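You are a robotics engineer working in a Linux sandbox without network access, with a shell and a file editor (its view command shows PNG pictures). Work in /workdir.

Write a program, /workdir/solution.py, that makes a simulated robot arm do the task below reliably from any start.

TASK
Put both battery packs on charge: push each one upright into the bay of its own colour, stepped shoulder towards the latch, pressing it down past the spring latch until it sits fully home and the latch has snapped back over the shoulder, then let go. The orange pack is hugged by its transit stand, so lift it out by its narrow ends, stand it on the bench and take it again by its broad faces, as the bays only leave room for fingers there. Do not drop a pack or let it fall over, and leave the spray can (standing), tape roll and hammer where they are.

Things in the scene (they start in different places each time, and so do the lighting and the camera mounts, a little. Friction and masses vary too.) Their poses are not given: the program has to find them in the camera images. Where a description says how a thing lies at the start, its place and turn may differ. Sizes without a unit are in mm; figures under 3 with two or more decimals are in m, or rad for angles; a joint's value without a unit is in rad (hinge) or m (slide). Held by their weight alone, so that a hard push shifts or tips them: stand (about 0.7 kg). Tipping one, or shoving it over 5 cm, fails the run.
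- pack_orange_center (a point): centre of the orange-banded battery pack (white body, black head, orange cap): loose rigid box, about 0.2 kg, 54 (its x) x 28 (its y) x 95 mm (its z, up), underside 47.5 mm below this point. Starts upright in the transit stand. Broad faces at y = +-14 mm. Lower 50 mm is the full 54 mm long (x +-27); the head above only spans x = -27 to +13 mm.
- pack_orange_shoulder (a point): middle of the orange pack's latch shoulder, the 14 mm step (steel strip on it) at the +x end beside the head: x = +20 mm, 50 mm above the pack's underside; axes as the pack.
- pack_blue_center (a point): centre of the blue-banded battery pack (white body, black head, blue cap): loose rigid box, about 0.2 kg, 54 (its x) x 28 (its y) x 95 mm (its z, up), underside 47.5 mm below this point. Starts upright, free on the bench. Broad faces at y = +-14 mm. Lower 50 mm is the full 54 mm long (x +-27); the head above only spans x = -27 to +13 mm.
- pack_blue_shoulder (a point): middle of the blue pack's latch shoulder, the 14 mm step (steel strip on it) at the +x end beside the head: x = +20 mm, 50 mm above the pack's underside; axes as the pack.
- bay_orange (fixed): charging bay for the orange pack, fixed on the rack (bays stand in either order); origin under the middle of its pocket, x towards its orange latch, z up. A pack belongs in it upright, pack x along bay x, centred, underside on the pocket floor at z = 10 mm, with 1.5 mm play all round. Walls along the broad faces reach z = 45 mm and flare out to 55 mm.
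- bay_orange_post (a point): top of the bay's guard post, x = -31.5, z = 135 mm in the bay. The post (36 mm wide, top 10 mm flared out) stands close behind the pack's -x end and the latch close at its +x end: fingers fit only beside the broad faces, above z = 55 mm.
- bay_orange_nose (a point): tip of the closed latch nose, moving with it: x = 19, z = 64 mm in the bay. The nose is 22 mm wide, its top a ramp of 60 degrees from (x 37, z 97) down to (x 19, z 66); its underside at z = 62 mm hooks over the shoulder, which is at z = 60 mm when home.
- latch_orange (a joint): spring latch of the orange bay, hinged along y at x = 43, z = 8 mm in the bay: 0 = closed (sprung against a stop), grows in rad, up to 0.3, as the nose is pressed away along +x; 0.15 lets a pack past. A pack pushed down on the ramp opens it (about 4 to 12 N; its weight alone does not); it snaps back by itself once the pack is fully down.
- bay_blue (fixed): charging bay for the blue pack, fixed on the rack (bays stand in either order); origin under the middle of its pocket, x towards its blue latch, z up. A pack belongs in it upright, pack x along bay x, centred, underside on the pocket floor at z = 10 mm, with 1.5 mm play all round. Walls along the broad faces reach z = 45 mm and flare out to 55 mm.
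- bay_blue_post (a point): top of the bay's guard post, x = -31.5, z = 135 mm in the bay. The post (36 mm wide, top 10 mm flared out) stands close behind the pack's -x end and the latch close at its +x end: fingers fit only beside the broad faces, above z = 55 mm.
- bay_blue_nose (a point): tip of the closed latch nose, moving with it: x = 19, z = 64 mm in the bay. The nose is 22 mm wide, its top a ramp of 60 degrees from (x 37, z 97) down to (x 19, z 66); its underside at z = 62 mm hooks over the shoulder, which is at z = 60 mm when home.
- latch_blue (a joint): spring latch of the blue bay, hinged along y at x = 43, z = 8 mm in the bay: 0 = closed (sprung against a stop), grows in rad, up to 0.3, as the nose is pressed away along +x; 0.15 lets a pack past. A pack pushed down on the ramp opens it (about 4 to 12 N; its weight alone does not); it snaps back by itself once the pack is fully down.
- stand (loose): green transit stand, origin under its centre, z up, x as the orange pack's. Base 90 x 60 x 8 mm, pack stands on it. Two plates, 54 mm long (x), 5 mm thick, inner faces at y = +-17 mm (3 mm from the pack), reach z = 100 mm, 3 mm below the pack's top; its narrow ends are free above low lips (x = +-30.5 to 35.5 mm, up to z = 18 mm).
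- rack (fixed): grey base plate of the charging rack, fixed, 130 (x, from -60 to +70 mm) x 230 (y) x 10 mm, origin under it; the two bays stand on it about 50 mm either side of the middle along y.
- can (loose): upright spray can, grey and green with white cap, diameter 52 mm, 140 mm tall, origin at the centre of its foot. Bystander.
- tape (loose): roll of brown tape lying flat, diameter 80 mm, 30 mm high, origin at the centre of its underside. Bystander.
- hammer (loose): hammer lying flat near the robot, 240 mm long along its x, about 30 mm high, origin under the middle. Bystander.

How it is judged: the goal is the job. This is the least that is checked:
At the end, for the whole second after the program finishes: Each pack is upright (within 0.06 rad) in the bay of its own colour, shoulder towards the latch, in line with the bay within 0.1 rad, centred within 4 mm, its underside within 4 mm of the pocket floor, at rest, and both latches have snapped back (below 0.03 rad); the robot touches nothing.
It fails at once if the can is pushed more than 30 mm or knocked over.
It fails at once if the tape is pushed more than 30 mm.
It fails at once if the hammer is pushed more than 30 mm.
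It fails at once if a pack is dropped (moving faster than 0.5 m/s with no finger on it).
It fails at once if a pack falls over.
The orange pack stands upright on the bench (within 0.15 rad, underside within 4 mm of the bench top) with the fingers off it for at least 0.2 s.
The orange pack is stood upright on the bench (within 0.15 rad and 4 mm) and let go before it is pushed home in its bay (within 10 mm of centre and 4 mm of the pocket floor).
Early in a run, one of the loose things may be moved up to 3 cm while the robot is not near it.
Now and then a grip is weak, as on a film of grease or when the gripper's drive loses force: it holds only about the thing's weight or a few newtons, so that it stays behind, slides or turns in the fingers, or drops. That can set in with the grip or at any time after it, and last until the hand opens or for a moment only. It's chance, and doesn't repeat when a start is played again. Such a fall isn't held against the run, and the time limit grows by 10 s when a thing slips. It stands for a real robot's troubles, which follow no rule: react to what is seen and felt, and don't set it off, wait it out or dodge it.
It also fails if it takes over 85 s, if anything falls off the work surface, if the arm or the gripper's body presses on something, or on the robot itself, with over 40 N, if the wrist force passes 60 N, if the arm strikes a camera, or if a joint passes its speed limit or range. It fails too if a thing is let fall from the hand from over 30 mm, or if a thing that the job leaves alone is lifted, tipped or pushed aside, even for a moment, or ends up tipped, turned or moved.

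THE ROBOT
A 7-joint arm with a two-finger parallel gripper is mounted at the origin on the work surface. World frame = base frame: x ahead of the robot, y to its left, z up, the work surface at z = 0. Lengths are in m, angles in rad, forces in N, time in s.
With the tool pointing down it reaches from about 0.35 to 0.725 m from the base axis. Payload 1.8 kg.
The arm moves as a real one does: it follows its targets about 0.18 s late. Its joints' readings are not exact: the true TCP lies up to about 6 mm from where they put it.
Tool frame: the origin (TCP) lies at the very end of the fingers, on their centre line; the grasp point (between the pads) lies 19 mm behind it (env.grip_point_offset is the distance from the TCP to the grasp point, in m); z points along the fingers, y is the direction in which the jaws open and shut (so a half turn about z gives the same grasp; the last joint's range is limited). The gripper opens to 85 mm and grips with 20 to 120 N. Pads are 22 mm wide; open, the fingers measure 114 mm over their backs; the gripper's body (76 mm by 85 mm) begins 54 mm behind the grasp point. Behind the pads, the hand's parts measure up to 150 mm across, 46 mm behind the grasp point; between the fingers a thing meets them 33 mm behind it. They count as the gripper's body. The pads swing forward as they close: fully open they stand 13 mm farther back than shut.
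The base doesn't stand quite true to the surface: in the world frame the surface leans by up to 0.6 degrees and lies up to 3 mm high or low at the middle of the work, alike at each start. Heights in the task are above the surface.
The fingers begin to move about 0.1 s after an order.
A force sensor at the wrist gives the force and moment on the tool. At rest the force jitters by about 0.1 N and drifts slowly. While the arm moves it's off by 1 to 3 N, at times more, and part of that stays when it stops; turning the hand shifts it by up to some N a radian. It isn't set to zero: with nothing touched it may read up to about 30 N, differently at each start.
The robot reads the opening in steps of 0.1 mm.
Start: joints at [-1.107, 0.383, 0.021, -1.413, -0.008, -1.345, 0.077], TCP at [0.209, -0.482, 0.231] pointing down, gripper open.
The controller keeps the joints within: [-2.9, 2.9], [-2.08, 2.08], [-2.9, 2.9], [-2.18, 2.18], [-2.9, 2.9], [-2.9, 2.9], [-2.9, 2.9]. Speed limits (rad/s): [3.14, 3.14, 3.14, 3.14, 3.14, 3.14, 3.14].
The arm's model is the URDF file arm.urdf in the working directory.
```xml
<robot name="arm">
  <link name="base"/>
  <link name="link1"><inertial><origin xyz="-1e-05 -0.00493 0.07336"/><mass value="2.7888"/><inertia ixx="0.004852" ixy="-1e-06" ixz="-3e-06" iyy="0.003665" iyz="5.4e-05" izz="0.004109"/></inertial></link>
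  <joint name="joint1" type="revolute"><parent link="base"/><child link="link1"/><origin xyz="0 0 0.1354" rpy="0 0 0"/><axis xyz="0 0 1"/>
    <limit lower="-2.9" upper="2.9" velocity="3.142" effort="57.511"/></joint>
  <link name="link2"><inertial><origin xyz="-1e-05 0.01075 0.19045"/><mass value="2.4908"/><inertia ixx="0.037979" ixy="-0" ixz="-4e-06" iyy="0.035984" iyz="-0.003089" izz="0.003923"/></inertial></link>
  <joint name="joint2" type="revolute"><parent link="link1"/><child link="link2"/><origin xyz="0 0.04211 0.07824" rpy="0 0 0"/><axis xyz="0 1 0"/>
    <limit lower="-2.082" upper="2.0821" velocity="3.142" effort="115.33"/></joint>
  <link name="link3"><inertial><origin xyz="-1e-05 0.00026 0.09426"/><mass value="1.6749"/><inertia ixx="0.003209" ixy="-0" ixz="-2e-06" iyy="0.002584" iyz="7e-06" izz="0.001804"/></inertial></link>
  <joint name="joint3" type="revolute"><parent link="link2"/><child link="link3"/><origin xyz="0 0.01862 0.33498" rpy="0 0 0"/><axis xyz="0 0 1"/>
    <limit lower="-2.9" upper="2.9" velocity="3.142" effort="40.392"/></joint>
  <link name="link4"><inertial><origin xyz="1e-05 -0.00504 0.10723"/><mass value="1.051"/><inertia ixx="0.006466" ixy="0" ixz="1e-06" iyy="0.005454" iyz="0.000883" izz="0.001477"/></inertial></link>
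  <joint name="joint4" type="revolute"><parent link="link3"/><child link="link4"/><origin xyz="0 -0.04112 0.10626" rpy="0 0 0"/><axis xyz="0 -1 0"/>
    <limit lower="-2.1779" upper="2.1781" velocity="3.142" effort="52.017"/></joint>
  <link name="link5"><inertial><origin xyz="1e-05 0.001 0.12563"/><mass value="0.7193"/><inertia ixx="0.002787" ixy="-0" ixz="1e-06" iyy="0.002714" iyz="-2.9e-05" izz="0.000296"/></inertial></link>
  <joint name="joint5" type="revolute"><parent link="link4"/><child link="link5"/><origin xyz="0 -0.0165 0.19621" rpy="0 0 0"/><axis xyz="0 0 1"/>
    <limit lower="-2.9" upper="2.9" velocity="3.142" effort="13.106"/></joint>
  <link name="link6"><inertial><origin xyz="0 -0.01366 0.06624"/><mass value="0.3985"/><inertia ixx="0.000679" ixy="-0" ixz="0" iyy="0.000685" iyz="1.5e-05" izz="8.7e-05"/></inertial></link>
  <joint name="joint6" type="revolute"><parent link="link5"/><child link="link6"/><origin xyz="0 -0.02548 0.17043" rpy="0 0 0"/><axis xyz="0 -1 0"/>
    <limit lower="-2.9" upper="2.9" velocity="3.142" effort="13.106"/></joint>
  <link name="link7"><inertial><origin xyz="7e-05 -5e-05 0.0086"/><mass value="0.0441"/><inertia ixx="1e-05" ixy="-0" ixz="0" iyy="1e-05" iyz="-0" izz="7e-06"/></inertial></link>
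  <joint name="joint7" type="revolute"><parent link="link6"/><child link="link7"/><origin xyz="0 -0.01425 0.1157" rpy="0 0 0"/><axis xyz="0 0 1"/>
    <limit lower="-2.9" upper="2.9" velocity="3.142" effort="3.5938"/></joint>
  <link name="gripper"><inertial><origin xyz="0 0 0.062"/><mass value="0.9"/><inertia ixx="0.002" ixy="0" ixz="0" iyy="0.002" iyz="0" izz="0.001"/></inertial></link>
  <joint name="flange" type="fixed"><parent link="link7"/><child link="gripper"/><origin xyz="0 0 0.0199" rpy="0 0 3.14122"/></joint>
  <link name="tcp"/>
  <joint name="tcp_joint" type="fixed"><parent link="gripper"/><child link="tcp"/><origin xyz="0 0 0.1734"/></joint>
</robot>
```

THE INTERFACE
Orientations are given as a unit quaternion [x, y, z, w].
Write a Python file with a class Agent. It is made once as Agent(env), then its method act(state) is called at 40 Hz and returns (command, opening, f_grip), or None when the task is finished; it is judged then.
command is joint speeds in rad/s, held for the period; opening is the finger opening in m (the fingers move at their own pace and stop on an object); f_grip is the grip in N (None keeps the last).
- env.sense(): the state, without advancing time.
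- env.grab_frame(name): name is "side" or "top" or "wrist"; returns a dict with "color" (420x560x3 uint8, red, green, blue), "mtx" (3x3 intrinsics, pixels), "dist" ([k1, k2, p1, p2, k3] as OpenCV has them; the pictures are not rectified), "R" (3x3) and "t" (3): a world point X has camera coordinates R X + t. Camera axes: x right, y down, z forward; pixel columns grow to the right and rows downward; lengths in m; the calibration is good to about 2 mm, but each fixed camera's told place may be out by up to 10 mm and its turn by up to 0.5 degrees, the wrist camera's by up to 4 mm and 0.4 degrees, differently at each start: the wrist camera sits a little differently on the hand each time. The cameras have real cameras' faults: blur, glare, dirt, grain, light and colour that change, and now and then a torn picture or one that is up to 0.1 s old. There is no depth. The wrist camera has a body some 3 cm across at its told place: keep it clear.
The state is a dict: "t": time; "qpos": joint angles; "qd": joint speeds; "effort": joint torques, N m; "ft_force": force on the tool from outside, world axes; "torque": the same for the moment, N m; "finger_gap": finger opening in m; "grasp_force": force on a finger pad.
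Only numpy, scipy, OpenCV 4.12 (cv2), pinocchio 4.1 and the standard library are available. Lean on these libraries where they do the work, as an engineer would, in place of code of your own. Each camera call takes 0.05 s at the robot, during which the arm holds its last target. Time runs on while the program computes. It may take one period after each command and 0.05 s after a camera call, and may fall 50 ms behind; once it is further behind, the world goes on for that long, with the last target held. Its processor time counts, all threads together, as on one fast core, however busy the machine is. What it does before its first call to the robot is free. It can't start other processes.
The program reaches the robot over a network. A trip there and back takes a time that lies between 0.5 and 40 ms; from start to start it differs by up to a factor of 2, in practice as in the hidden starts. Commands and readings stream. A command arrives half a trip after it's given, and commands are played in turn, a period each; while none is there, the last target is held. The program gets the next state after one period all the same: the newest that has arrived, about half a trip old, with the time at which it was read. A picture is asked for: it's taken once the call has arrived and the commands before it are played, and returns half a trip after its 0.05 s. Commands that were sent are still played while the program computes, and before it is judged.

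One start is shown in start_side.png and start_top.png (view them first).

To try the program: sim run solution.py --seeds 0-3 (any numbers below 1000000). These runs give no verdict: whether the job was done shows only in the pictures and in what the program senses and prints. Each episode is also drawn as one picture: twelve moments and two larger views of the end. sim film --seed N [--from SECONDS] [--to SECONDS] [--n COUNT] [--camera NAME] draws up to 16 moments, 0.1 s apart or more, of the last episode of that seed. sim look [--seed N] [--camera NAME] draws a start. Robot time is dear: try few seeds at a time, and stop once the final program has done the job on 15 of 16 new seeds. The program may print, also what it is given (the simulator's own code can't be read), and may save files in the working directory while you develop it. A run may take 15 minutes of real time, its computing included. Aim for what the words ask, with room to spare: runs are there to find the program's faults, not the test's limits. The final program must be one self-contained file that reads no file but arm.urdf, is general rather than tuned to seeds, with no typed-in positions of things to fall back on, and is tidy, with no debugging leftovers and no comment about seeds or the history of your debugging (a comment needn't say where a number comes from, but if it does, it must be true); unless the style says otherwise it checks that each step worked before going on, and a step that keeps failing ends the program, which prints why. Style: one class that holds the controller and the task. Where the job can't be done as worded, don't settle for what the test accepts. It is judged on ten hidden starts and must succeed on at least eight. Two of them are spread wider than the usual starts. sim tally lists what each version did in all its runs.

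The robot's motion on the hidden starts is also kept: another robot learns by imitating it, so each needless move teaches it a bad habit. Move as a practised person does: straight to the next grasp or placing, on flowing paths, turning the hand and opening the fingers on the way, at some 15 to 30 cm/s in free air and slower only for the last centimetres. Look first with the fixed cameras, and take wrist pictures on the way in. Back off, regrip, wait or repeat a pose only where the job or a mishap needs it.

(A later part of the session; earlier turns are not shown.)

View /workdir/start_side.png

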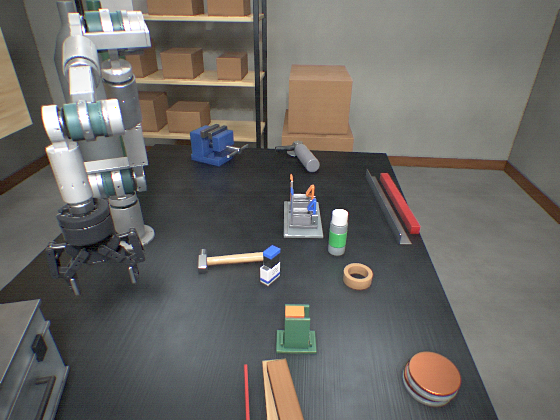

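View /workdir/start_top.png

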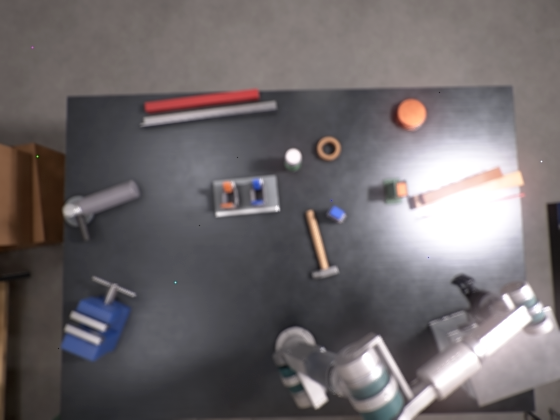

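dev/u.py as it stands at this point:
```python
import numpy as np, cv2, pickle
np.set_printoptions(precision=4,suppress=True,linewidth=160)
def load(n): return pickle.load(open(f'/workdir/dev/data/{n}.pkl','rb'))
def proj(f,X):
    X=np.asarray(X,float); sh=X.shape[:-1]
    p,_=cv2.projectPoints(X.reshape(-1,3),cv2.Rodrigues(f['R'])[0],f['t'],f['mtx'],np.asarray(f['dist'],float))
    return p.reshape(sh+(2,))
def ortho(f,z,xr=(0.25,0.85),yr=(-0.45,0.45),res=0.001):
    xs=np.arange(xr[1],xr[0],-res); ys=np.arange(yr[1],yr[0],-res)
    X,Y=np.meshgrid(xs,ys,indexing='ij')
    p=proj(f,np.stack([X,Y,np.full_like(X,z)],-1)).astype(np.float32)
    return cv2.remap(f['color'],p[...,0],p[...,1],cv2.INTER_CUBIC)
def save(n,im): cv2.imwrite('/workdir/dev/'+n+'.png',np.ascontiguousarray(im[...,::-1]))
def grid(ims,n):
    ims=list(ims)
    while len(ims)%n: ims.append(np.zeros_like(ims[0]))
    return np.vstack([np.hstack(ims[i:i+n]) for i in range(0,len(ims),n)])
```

```bash
cd /workdir/dev; cat > base.py <<'E'
import numpy as np, pickle, pinocchio as pin
DT=0.025
def down(yaw):
    c,s=np.cos(yaw),np.sin(yaw); return np.array([[c,s,0],[s,-c,0],[0,0,-1.]])
class Agent:
    def __init__(s, env):
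        s.env=env; s.m=pin.buildModelFromUrdf('arm.urdf'); s.d=s.m.createData(); s.f=s.m.getFrameId('tcp')
        s.q=None; s.open=0.085; s.grip=60; s.frames=[]; s.log=[]; s.g=s.run()
    def fk(s,q):
        pin.framesForwardKinematics(s.m,s.d,q); return s.d.oMf[s.f].homogeneous.copy()
    def ik(s,q,p):
        q=q.copy()
        for i in range(3):
            T=s.fk(q); J=pin.computeFrameJacobian(s.m,s.d,q,s.f,pin.LOCAL_WORLD_ALIGNED)
            e=np.r_[p[:3]-T[:3,3],pin.log3(down(p[3])@T[:3,:3].T)]
            J=np.delete(J,2,1); q+=np.insert(np.linalg.solve(J,e),2,0)
        return q
    def move(s,p,T):
        p0=s.p.copy(); n=int(T/DT)
        for i in range(1,n+1):
            u=i/n; s.p=p0+(np.array(p)-p0)*u**3*(10-15*u+6*u*u); yield
    def wait(s,T):
        for i in range(int(T/DT)): yield
    def snap(s,tag,cam='wrist'):
        f=s.env.grab_frame(cam); f['tag']=tag; f['st']=s.env.sense(); f['T']=s.fk(f['st']['qpos']); s.frames.append(f)
    def act(s,st):
        s.st=st
        if s.q is None:
            s.q=st['qpos'].copy(); T=s.fk(s.q); s.p=np.r_[T[:3,3],np.arctan2(T[1,0],T[0,0])]
        try: next(s.g)
        except StopIteration:
            pickle.dump((s.frames,s.log),open('/workdir/dev/data/%s.pkl'%NAME,'wb')); return None
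        q=s.ik(s.q,s.p); v=np.clip((q-s.q)/DT,-2,2); s.q=s.q+v*DT
        s.log.append(dict(st,qc=s.q.copy(),p=s.p.copy(),T=s.fk(st['qpos'])))
        return v,s.open,s.grip
E
cp base.py fly.py; cat >> fly.py <<'E'
    def run(s):
        for c in ('side','top','wrist'): s.snap(c,c)
        def look(tag,p,T):
            yield from s.move(p,T); yield from s.wait(.5); s.snap(tag)
        yield from look('st_far',[0.47,-0.33,0.2,-1.5],1.5)
        yield from look('st_near',[0.525,-0.32,0.13,-1.6],1.)
        yield from look('st_x',[0.525,-0.32,0.15,0],1.5)
        yield from look('bl',[0.5,-0.025,0.15,-1.1],1.5)
        yield from look('bl2',[0.5,-0.025,0.115,-1.1],.7)
        yield from look('bl3',[0.5,-0.025,0.17,0.5],1.5)
        yield from look('r0',[0.46,0.05,0.24,0.3],1.)
        yield from look('r1',[0.5,0.155,0.23,-0.13],1.)
        yield from look('r2',[0.5,0.155,0.16,-0.13],1.)
        s.open=0.028
        yield from look('r3',[0.45,0.2,0.16,-0.13],1.)
        yield from look('r4',[0.5,0.1,0.16,1.5],1.5)
        yield from look('r5',[0.52,0.3,0.16,-1.5],2.)
NAME='fly5'
E
cd ..; sim run dev/fly.py --seeds 5; cd dev; python3 - <<'E'
from u import *
F,L=load('fly5')
save('w',grid([cv2.resize(f['color'],None,fx=1.7,fy=1.7,interpolation=cv2.INTER_CUBIC) for f in F[3:9]],2))
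save('w2',grid([cv2.resize(f['color'],None,fx=1.7,fy=1.7,interpolation=cv2.INTER_CUBIC) for f in F[9:]],2))
for l in L[::8]: print('%.3f'%l['t'],l['p'],(l['T'][:3,3]-l['p'][:3])*1000,l['ft_force'],l['finger_gap'])
E
```

View /workdir/dev/w.png

View /workdir/dev/w2.png

```text
seed 5: ran (23.87 s)
  peaks (forces smoothed over 0.04 s; joint_speed as a share of its limit): {'wrist_N': 1.61, 'joint_speed': 0.65}
seed 5 drawn, picture: /workdir/pics/film_19_5.png
1 run
0.000 [ 0.2123 -0.4791  0.2306 -1.1614] [-0.0116 -0.0067  0.0014] [  2.7848 -14.263   -2.785 ] 0.08534599999999999
0.450 [ 0.2191 -0.4751  0.2298 -1.1703] [-7.4409 -5.533   1.8997] [  2.5083 -14.2068  -2.3465] 0.08506799999999999
0.650 [ 0.2488 -0.458   0.2263 -1.2093] [-33.1237 -21.4146   5.7487] [  2.6659 -14.218   -2.6649] 0.08506799999999999
0.850 [ 0.3016 -0.4274  0.22   -1.2787] [-60.7878 -37.422    8.575 ] [  3.6786 -14.7058  -3.8981] 0.08506799999999999
1.050 [ 0.3651 -0.3907  0.2125 -1.3622] [-75.7944 -47.2152  12.9565] [ -0.0166 -13.8807  -1.5813] 0.08506799999999999
1.250 [ 0.4221 -0.3577  0.2057 -1.4371] [-72.9111 -43.0946  10.5586] [  1.2516 -13.7157  -1.5927] 0.08506799999999999
1.450 [ 0.4582 -0.3368  0.2014 -1.4844] [-49.465  -29.8092   8.0253] [  5.4357 -15.1531  -3.3137] 0.08506799999999999
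1.650 [ 0.4697 -0.3302  0.2    -1.4996] [-19.279  -12.6544   4.6132] [  4.0793 -12.839   -3.0968] 0.08506799999999999
1.850 [ 0.47 -0.33  0.2  -1.5 ] [-3.0809 -3.1234  2.401 ] [  4.2399 -14.3125  -3.4382] 0.08506799999999999
2.050 [ 0.47 -0.33  0.2  -1.5 ] [-1.3763 -3.4471  1.3049] [  3.9132 -14.2344  -2.7442] 0.08506799999999999
2.250 [ 0.47 -0.33  0.2  -1.5 ] [-2.981  -4.9864  0.8823] [  2.9114 -14.1284  -2.7183] 0.08506799999999999
2.542 [ 0.4743 -0.3292  0.1945 -1.5079] [-7.4586 -5.4526  6.2731] [  3.6898 -14.2799  -2.4108] 0.08506799999999999
2.742 [ 0.4899 -0.3264  0.1747 -1.5361] [-18.2425  -7.5821  21.4965] [  3.6603 -13.7658  -2.4298] 0.08506799999999999
2.942 [ 0.5099 -0.3228  0.1493 -1.5725] [-24.4454  -8.4534  29.8742] [  4.8045 -15.099   -3.0285] 0.08506799999999999
3.142 [ 0.5228 -0.3204  0.1328 -1.5959] [-18.4387  -7.0761  22.244 ] [  3.13   -15.9408  -2.6672] 0.08506799999999999
3.342 [ 0.525 -0.32   0.13  -1.6  ] [-6.5948 -4.7235  7.2193] [  3.4388 -14.0515  -2.7011] 0.08506799999999999
3.542 [ 0.525 -0.32   0.13  -1.6  ] [-1.6563 -3.712   1.8194] [  4.0202 -14.3373  -3.2211] 0.08506799999999999
3.742 [ 0.525 -0.32   0.13  -1.6  ] [-1.6398 -4.7749  1.1588] [  4.0552 -14.4705  -3.1284] 0.08506799999999999
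4.033 [ 0.525  -0.32    0.1301 -1.5919] [-1.8537 -5.0997  0.8515] [  3.894  -14.712   -2.5055] 0.08506799999999999
4.233 [ 0.525  -0.32    0.1314 -1.4856] [-1.4967 -4.6285 -0.4816] [  3.8709 -14.4314  -2.5516] 0.08506799999999999
4.433 [ 0.525  -0.32    0.1347 -1.2237] [-0.9421 -4.7183 -3.1227] [  4.5207 -13.5317  -2.2284] 0.08506799999999999
4.633 [ 0.525  -0.32    0.1394 -0.85  ] [-1.0957 -4.615  -6.3372] [  4.5585 -13.6612  -3.6364] 0.08506799999999999
4.833 [ 0.525  -0.32    0.1442 -0.4625] [-1.3353 -4.5335 -8.8683] [  1.8008 -13.9323  -3.9557] 0.08506799999999999
5.033 [ 0.525  -0.32    0.1479 -0.1656] [-1.3473 -4.6069 -8.063 ] [  2.6796 -13.4136  -3.2546] 0.08506799999999999
5.233 [ 0.525  -0.32    0.1497 -0.0212] [-1.3332 -4.6589 -5.9417] [  2.2963 -15.2567  -2.5369] 0.08506799999999999
5.433 [ 0.525 -0.32   0.15   0.   ] [-1.3325 -4.6753 -3.9948] [  1.8609 -15.854   -3.6285] 0.08506799999999999
5.633 [ 0.525 -0.32   0.15   0.   ] [-1.4849 -4.5485 -2.4905] [  1.6626 -16.0599  -3.2067] 0.08506799999999999
5.833 [ 0.525 -0.32   0.15   0.   ] [-1.3763 -4.4103 -0.2364] [  1.8559 -15.9908  -2.4712] 0.08506799999999999
6.133 [ 0.5249 -0.3185  0.15   -0.0056] [-1.3004 -5.9527  0.7406] [  2.1188 -15.6829  -2.841 ] 0.08506799999999999
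6.333 [ 0.5232 -0.2989  0.15   -0.0787] [  1.0969 -24.6147   2.0842] [  1.4213 -15.8253  -2.9717] 0.08506799999999999
6.533 [ 0.5191 -0.2506  0.15   -0.2587] [  5.7028 -57.9882   2.576 ] [  2.5866 -16.3525  -5.0002] 0.08506799999999999
6.733 [ 0.5133 -0.1817  0.15   -0.5157] [  9.0425 -84.5724   2.8653] [  0.7553 -16.9079  -0.7183] 0.08506799999999999
6.933 [ 0.5072 -0.1103  0.15   -0.782 ] [ 11.2596 -90.9585   3.2262] [  2.0532 -14.562   -4.9485] 0.08506799999999999
7.133 [ 0.5026 -0.0555  0.15   -0.9861] [  9.6621 -73.7534   3.3725] [  0.2303 -15.9569  -2.0832] 0.08506799999999999
7.333 [ 0.5003 -0.0289  0.15   -1.0854] [  7.3469 -40.0115   3.3342] [  1.0966 -14.1435  -1.6057] 0.08506799999999999
7.533 [ 0.5   -0.025  0.15  -1.1  ] [  4.3602 -11.2259   3.2602] [  2.4117 -14.4136  -2.1776] 0.08506799999999999
7.733 [ 0.5   -0.025  0.15  -1.1  ] [ 2.7934 -2.7013  2.5897] [  3.0398 -14.2131  -3.1004] 0.08506799999999999
7.933 [ 0.5   -0.025  0.15  -1.1  ] [ 1.5852 -2.9571  1.5441] [  3.06   -14.4839  -3.1266] 0.08506799999999999
8.233 [ 0.5    -0.025   0.1483 -1.1   ] [ 1.0839 -4.228   2.8213] [  2.9891 -14.1099  -2.9625] 0.08506799999999999
8.433 [ 0.5    -0.025   0.1337 -1.1   ] [ 1.1464 -5.4092 16.5291] [  3.2556 -14.4222  -2.557 ] 0.08506799999999999
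8.633 [ 0.5    -0.025   0.1177 -1.1   ] [ 1.1586 -5.3043 20.4695] [  3.0946 -13.1794  -2.6256] 0.08506799999999999
8.833 [ 0.5   -0.025  0.115 -1.1  ] [ 0.8357 -4.3754  7.0807] [  3.4731 -13.8943  -2.5314] 0.08506799999999999
9.033 [ 0.5   -0.025  0.115 -1.1  ] [ 0.9423 -4.2145  1.5811] [  2.7832 -14.4089  -2.9775] 0.08506799999999999
9.233 [ 0.5   -0.025  0.115 -1.1  ] [ 1.0241 -4.0909  0.8697] [  2.9505 -14.1737  -2.6199] 0.08506799999999999
9.525 [ 0.5    -0.025   0.1155 -1.0863] [ 0.9834 -4.0929  0.2411] [  3.0003 -14.2476  -2.5275] 0.08506799999999999
9.725 [ 0.5    -0.025   0.1198 -0.9612] [ 0.9821 -4.087  -4.0622] [  3.85   -14.0301  -2.7111] 0.08506799999999999
9.925 [ 0.5    -0.025   0.1294 -0.6814] [ -1.6609  -4.1802 -13.6161] [  3.0661 -13.482   -2.7151] 0.08506799999999999
10.125 [ 0.5    -0.025   0.1425 -0.3   ] [ -2.3788  -4.2904 -19.3066] [  2.8607 -13.8025  -1.8711] 0.08506799999999999
10.325 [ 0.5    -0.025   0.1556  0.0814] [ -2.1996  -4.3651 -20.1964] [  1.5684 -14.2298  -1.6492] 0.08506799999999999
10.525 [ 0.5    -0.025   0.1652  0.3612] [ -2.016   -4.5682 -16.8277] [  0.9014 -15.4729  -2.1844] 0.08506799999999999
10.725 [ 0.5    -0.025   0.1695  0.4863] [ -1.9076  -4.6286 -10.857 ] [  3.0252 -15.6639  -2.6945] 0.08506799999999999
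10.925 [ 0.5   -0.025  0.17   0.5  ] [-1.8803 -4.6276 -5.8905] [  1.4006 -16.2287  -2.5431] 0.08506799999999999
11.125 [ 0.5   -0.025  0.17   0.5  ] [-0.9465 -4.4385 -2.8721] [  2.4819 -16.5092  -3.0226] 0.08506799999999999
11.325 [ 0.5   -0.025  0.17   0.5  ] [ 0.2571 -4.3177 -0.4639] [  2.2608 -16.6029  -2.8362] 0.08506799999999999
11.617 [ 0.4989 -0.023   0.1719  0.4947] [ 1.8142 -6.1746 -1.3625] [  2.2419 -16.2205  -2.7633] 0.08506799999999999
11.817 [ 0.4906 -0.0074  0.1865  0.453 ] [  9.2464 -20.5518 -13.9568] [  1.2046 -17.1933  -2.715 ] 0.08506799999999999
12.017 [0.4763 0.0195 0.2115 0.3814] [ 17.5535 -34.171  -26.3012] [  2.027  -17.4226  -2.34  ] 0.08506799999999999
12.217 [0.4641 0.0422 0.2328 0.3207] [ 16.3681 -32.1697 -25.5794] [  3.237  -16.7006  -0.6786] 0.08506799999999999
12.417 [0.46   0.0499 0.2399 0.3002] [  8.2696 -14.454  -10.9914] [  2.7584 -16.3855  -1.2502] 0.08506799999999999
12.617 [0.46 0.05 0.24 0.3 ] [ 2.318  -3.5847 -1.1135] [  1.9655 -15.9206  -2.3675] 0.08506799999999999
12.817 [0.46 0.05 0.24 0.3 ] [ 1.4063 -3.987   0.2498] [  1.7439 -15.8713  -2.7319] 0.08506799999999999
13.108 [0.46   0.0501 0.24   0.2995] [ 1.4081 -4.5873  0.5584] [  1.7898 -16.098   -2.9893] 0.08506799999999999
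13.308 [0.4641 0.0609 0.239  0.2555] [ -2.5241 -15.2885   1.7765] [  1.752  -16.1876  -3.2953] 0.08506799999999999
13.508 [0.4763 0.0927 0.2359 0.125 ] [-11.0199 -42.4799   6.1271] [  1.466  -17.6079  -2.4141] 0.08506799999999999
13.708 [ 0.4906  0.1303  0.2324 -0.0289] [-14.2337 -53.1755   7.396 ] [  1.2508 -16.4671  -3.8002] 0.08506799999999999
13.908 [ 0.4989  0.1522  0.2303 -0.1186] [ -9.8403 -31.0669   5.6631] [  2.0567 -13.7112  -3.4022] 0.08506799999999999
14.108 [ 0.5    0.155  0.23  -0.13 ] [-1.4636 -9.5548  3.4383] [  0.579  -14.0014  -2.8601] 0.08506799999999999
14.308 [ 0.5    0.155  0.23  -0.13 ] [ 1.5258 -3.499   2.2541] [  2.2371 -15.0373  -3.0972] 0.08506799999999999
14.508 [ 0.5    0.155  0.23  -0.13 ] [ 1.9083 -4.1065  1.2752] [  1.8808 -15.536   -3.0007] 0.08506799999999999
14.808 [ 0.5     0.155   0.2281 -0.13  ] [ 2.0544 -4.1184  2.6604] [  1.6032 -15.6575  -2.865 ] 0.08506799999999999
15.008 [ 0.5     0.155   0.2135 -0.13  ] [ 3.4739 -3.5646 16.7136] [  1.8642 -15.0268  -2.3155] 0.08506799999999999
15.208 [ 0.5     0.155   0.1885 -0.13  ] [ 3.6486 -3.4937 29.5333] [  0.6252 -15.9502  -2.8004] 0.08506799999999999
15.408 [ 0.5     0.155   0.1672 -0.13  ] [ 2.7854 -3.5597 27.2232] [  1.8982 -15.6141  -3.2293] 0.08506799999999999
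15.608 [ 0.5     0.155   0.1601 -0.13  ] [ 2.4412 -3.6589 12.6546] [  1.1721 -15.2589  -3.7774] 0.08506799999999999
15.808 [ 0.5    0.155  0.16  -0.13 ] [ 2.3654 -3.8217  2.7815] [  2.086  -15.6499  -3.1549] 0.08506799999999999
16.008 [ 0.5    0.155  0.16  -0.13 ] [ 2.4404 -3.8328  1.1021] [  1.7137 -15.5032  -2.8047] 0.08506799999999999
16.308 [ 0.4999  0.1551  0.16   -0.13  ] [ 2.441  -3.9152  0.7789] [  1.8491 -15.5575  -2.8212] 0.08506799999999999
16.508 [ 0.4948  0.1597  0.16   -0.13  ] [ 7.3835 -8.513   0.6279] [  2.0114 -15.4387  -2.5955] 0.07506
16.708 [ 0.4797  0.1733  0.16   -0.13  ] [ 18.9493 -20.7708  -1.5587] [  2.9817 -15.8388  -2.7542] 0.046008999999999994
16.908 [ 0.4618  0.1894  0.16   -0.13  ] [ 23.5121 -23.0824  -0.347 ] [  2.3266 -16.2246  -3.3588] 0.027939
17.108 [ 0.4513  0.1988  0.16   -0.13  ] [ 16.545  -15.4742   0.5392] [  2.4201 -15.5061  -2.6943] 0.027939
17.308 [ 0.45  0.2   0.16 -0.13] [ 5.6423 -4.7483  0.6974] [  1.7375 -15.9891  -1.9708] 0.027939
17.508 [ 0.45  0.2   0.16 -0.13] [ 2.7932 -2.9538  0.6371] [  1.6768 -15.6547  -2.9192] 0.027939
17.708 [ 0.45  0.2   0.16 -0.13] [ 2.8747 -3.6363  0.6396] [  1.8838 -15.6159  -3.3175] 0.027939
18.000 [ 0.4504  0.1991  0.16   -0.116 ] [ 2.4151 -2.8117  0.665 ] [  2.0039 -15.5998  -3.2211] 0.027939
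18.200 [0.4543 0.1913 0.16   0.0114] [-1.4986  5.0281  0.6661] [  1.6117 -15.7197  -2.2018] 0.027939
18.400 [0.4631 0.1738 0.16   0.2964] [-7.7895 16.7711  0.6487] [  1.6239 -15.9025  -2.1042] 0.027939
18.600 [0.475 0.15  0.16  0.685] [-13.4565  24.824    0.6354] [  3.324  -15.6473  -3.3138] 0.027939
18.800 [0.4869 0.1262 0.16   1.0736] [-14.6383  26.2424   1.1061] [  3.016  -15.4713  -2.4652] 0.027939
19.000 [0.4957 0.1087 0.16   1.3586] [-11.602   19.6494   1.1394] [  2.5158 -15.476   -4.1781] 0.027939
19.200 [0.4996 0.1009 0.16   1.486 ] [-5.6225  5.9801  1.2661] [  4.0605 -17.3513  -2.8842] 0.027939
19.400 [0.5  0.1  0.16 1.5 ] [-1.4945 -2.6664  1.1788] [  2.6622 -17.7162  -1.8654] 0.027939
19.600 [0.5  0.1  0.16 1.5 ] [ 0.2033 -4.5904  1.1879] [  3.4335 -17.2697  -2.7792] 0.027939
19.800 [0.5  0.1  0.16 1.5 ] [ 1.32   -4.2285  0.8339] [  3.7787 -17.1802  -2.4014] 0.027939
20.092 [0.5001 0.1008 0.16   1.4887] [ 1.7685 -4.9933  0.6525] [  3.0899 -17.9345  -2.6435] 0.027939
20.292 [0.5008 0.1081 0.16   1.3785] [  1.3216 -12.1933   0.6777] [  2.8798 -17.7935  -3.2873] 0.027939
20.492 [0.5026 0.1263 0.16   1.1051] [  0.2313 -24.3441   0.7023] [  3.6528 -17.4115  -2.371 ] 0.027939
20.692 [0.5055 0.155  0.16   0.6744] [ -0.8533 -37.0235   0.6914] [  2.5978 -19.6437  -4.1366] 0.027939
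20.892 [0.5091 0.1906 0.16   0.1404] [ -1.4474 -46.1521   0.6827] [  2.4202 -16.9714  -2.3931] 0.027939
21.092 [ 0.5128  0.2277  0.16   -0.4156] [ -1.4503 -49.0555   0.651 ] [  2.3258 -16.7525  -1.0208] 0.027939
21.292 [ 0.516   0.2605  0.16   -0.9069] [ -0.9064 -44.9712   0.5847] [  3.1481 -14.7147  -1.7712] 0.027939
21.492 [ 0.5184  0.2842  0.16   -1.2632] [ -0.1301 -34.5068   0.4904] [  0.8987 -14.7918  -2.6776] 0.027939
21.692 [ 0.5197  0.2968  0.16   -1.4518] [ -0.7906 -17.9258   0.2508] [  0.8971 -14.5296  -1.9204] 0.027939
21.892 [ 0.52    0.3     0.16   -1.4995] [ 0.6648 -6.738   0.2503] [  2.9221 -13.2852  -1.722 ] 0.027939
22.092 [ 0.52  0.3   0.16 -1.5 ] [ 1.3174 -1.6083  0.2925] [  4.3192 -13.8582  -3.5281] 0.027939
22.292 [ 0.52  0.3   0.16 -1.5 ] [ 1.5733 -0.9594  0.3706] [  3.7353 -13.5534  -2.6215] 0.027939
```

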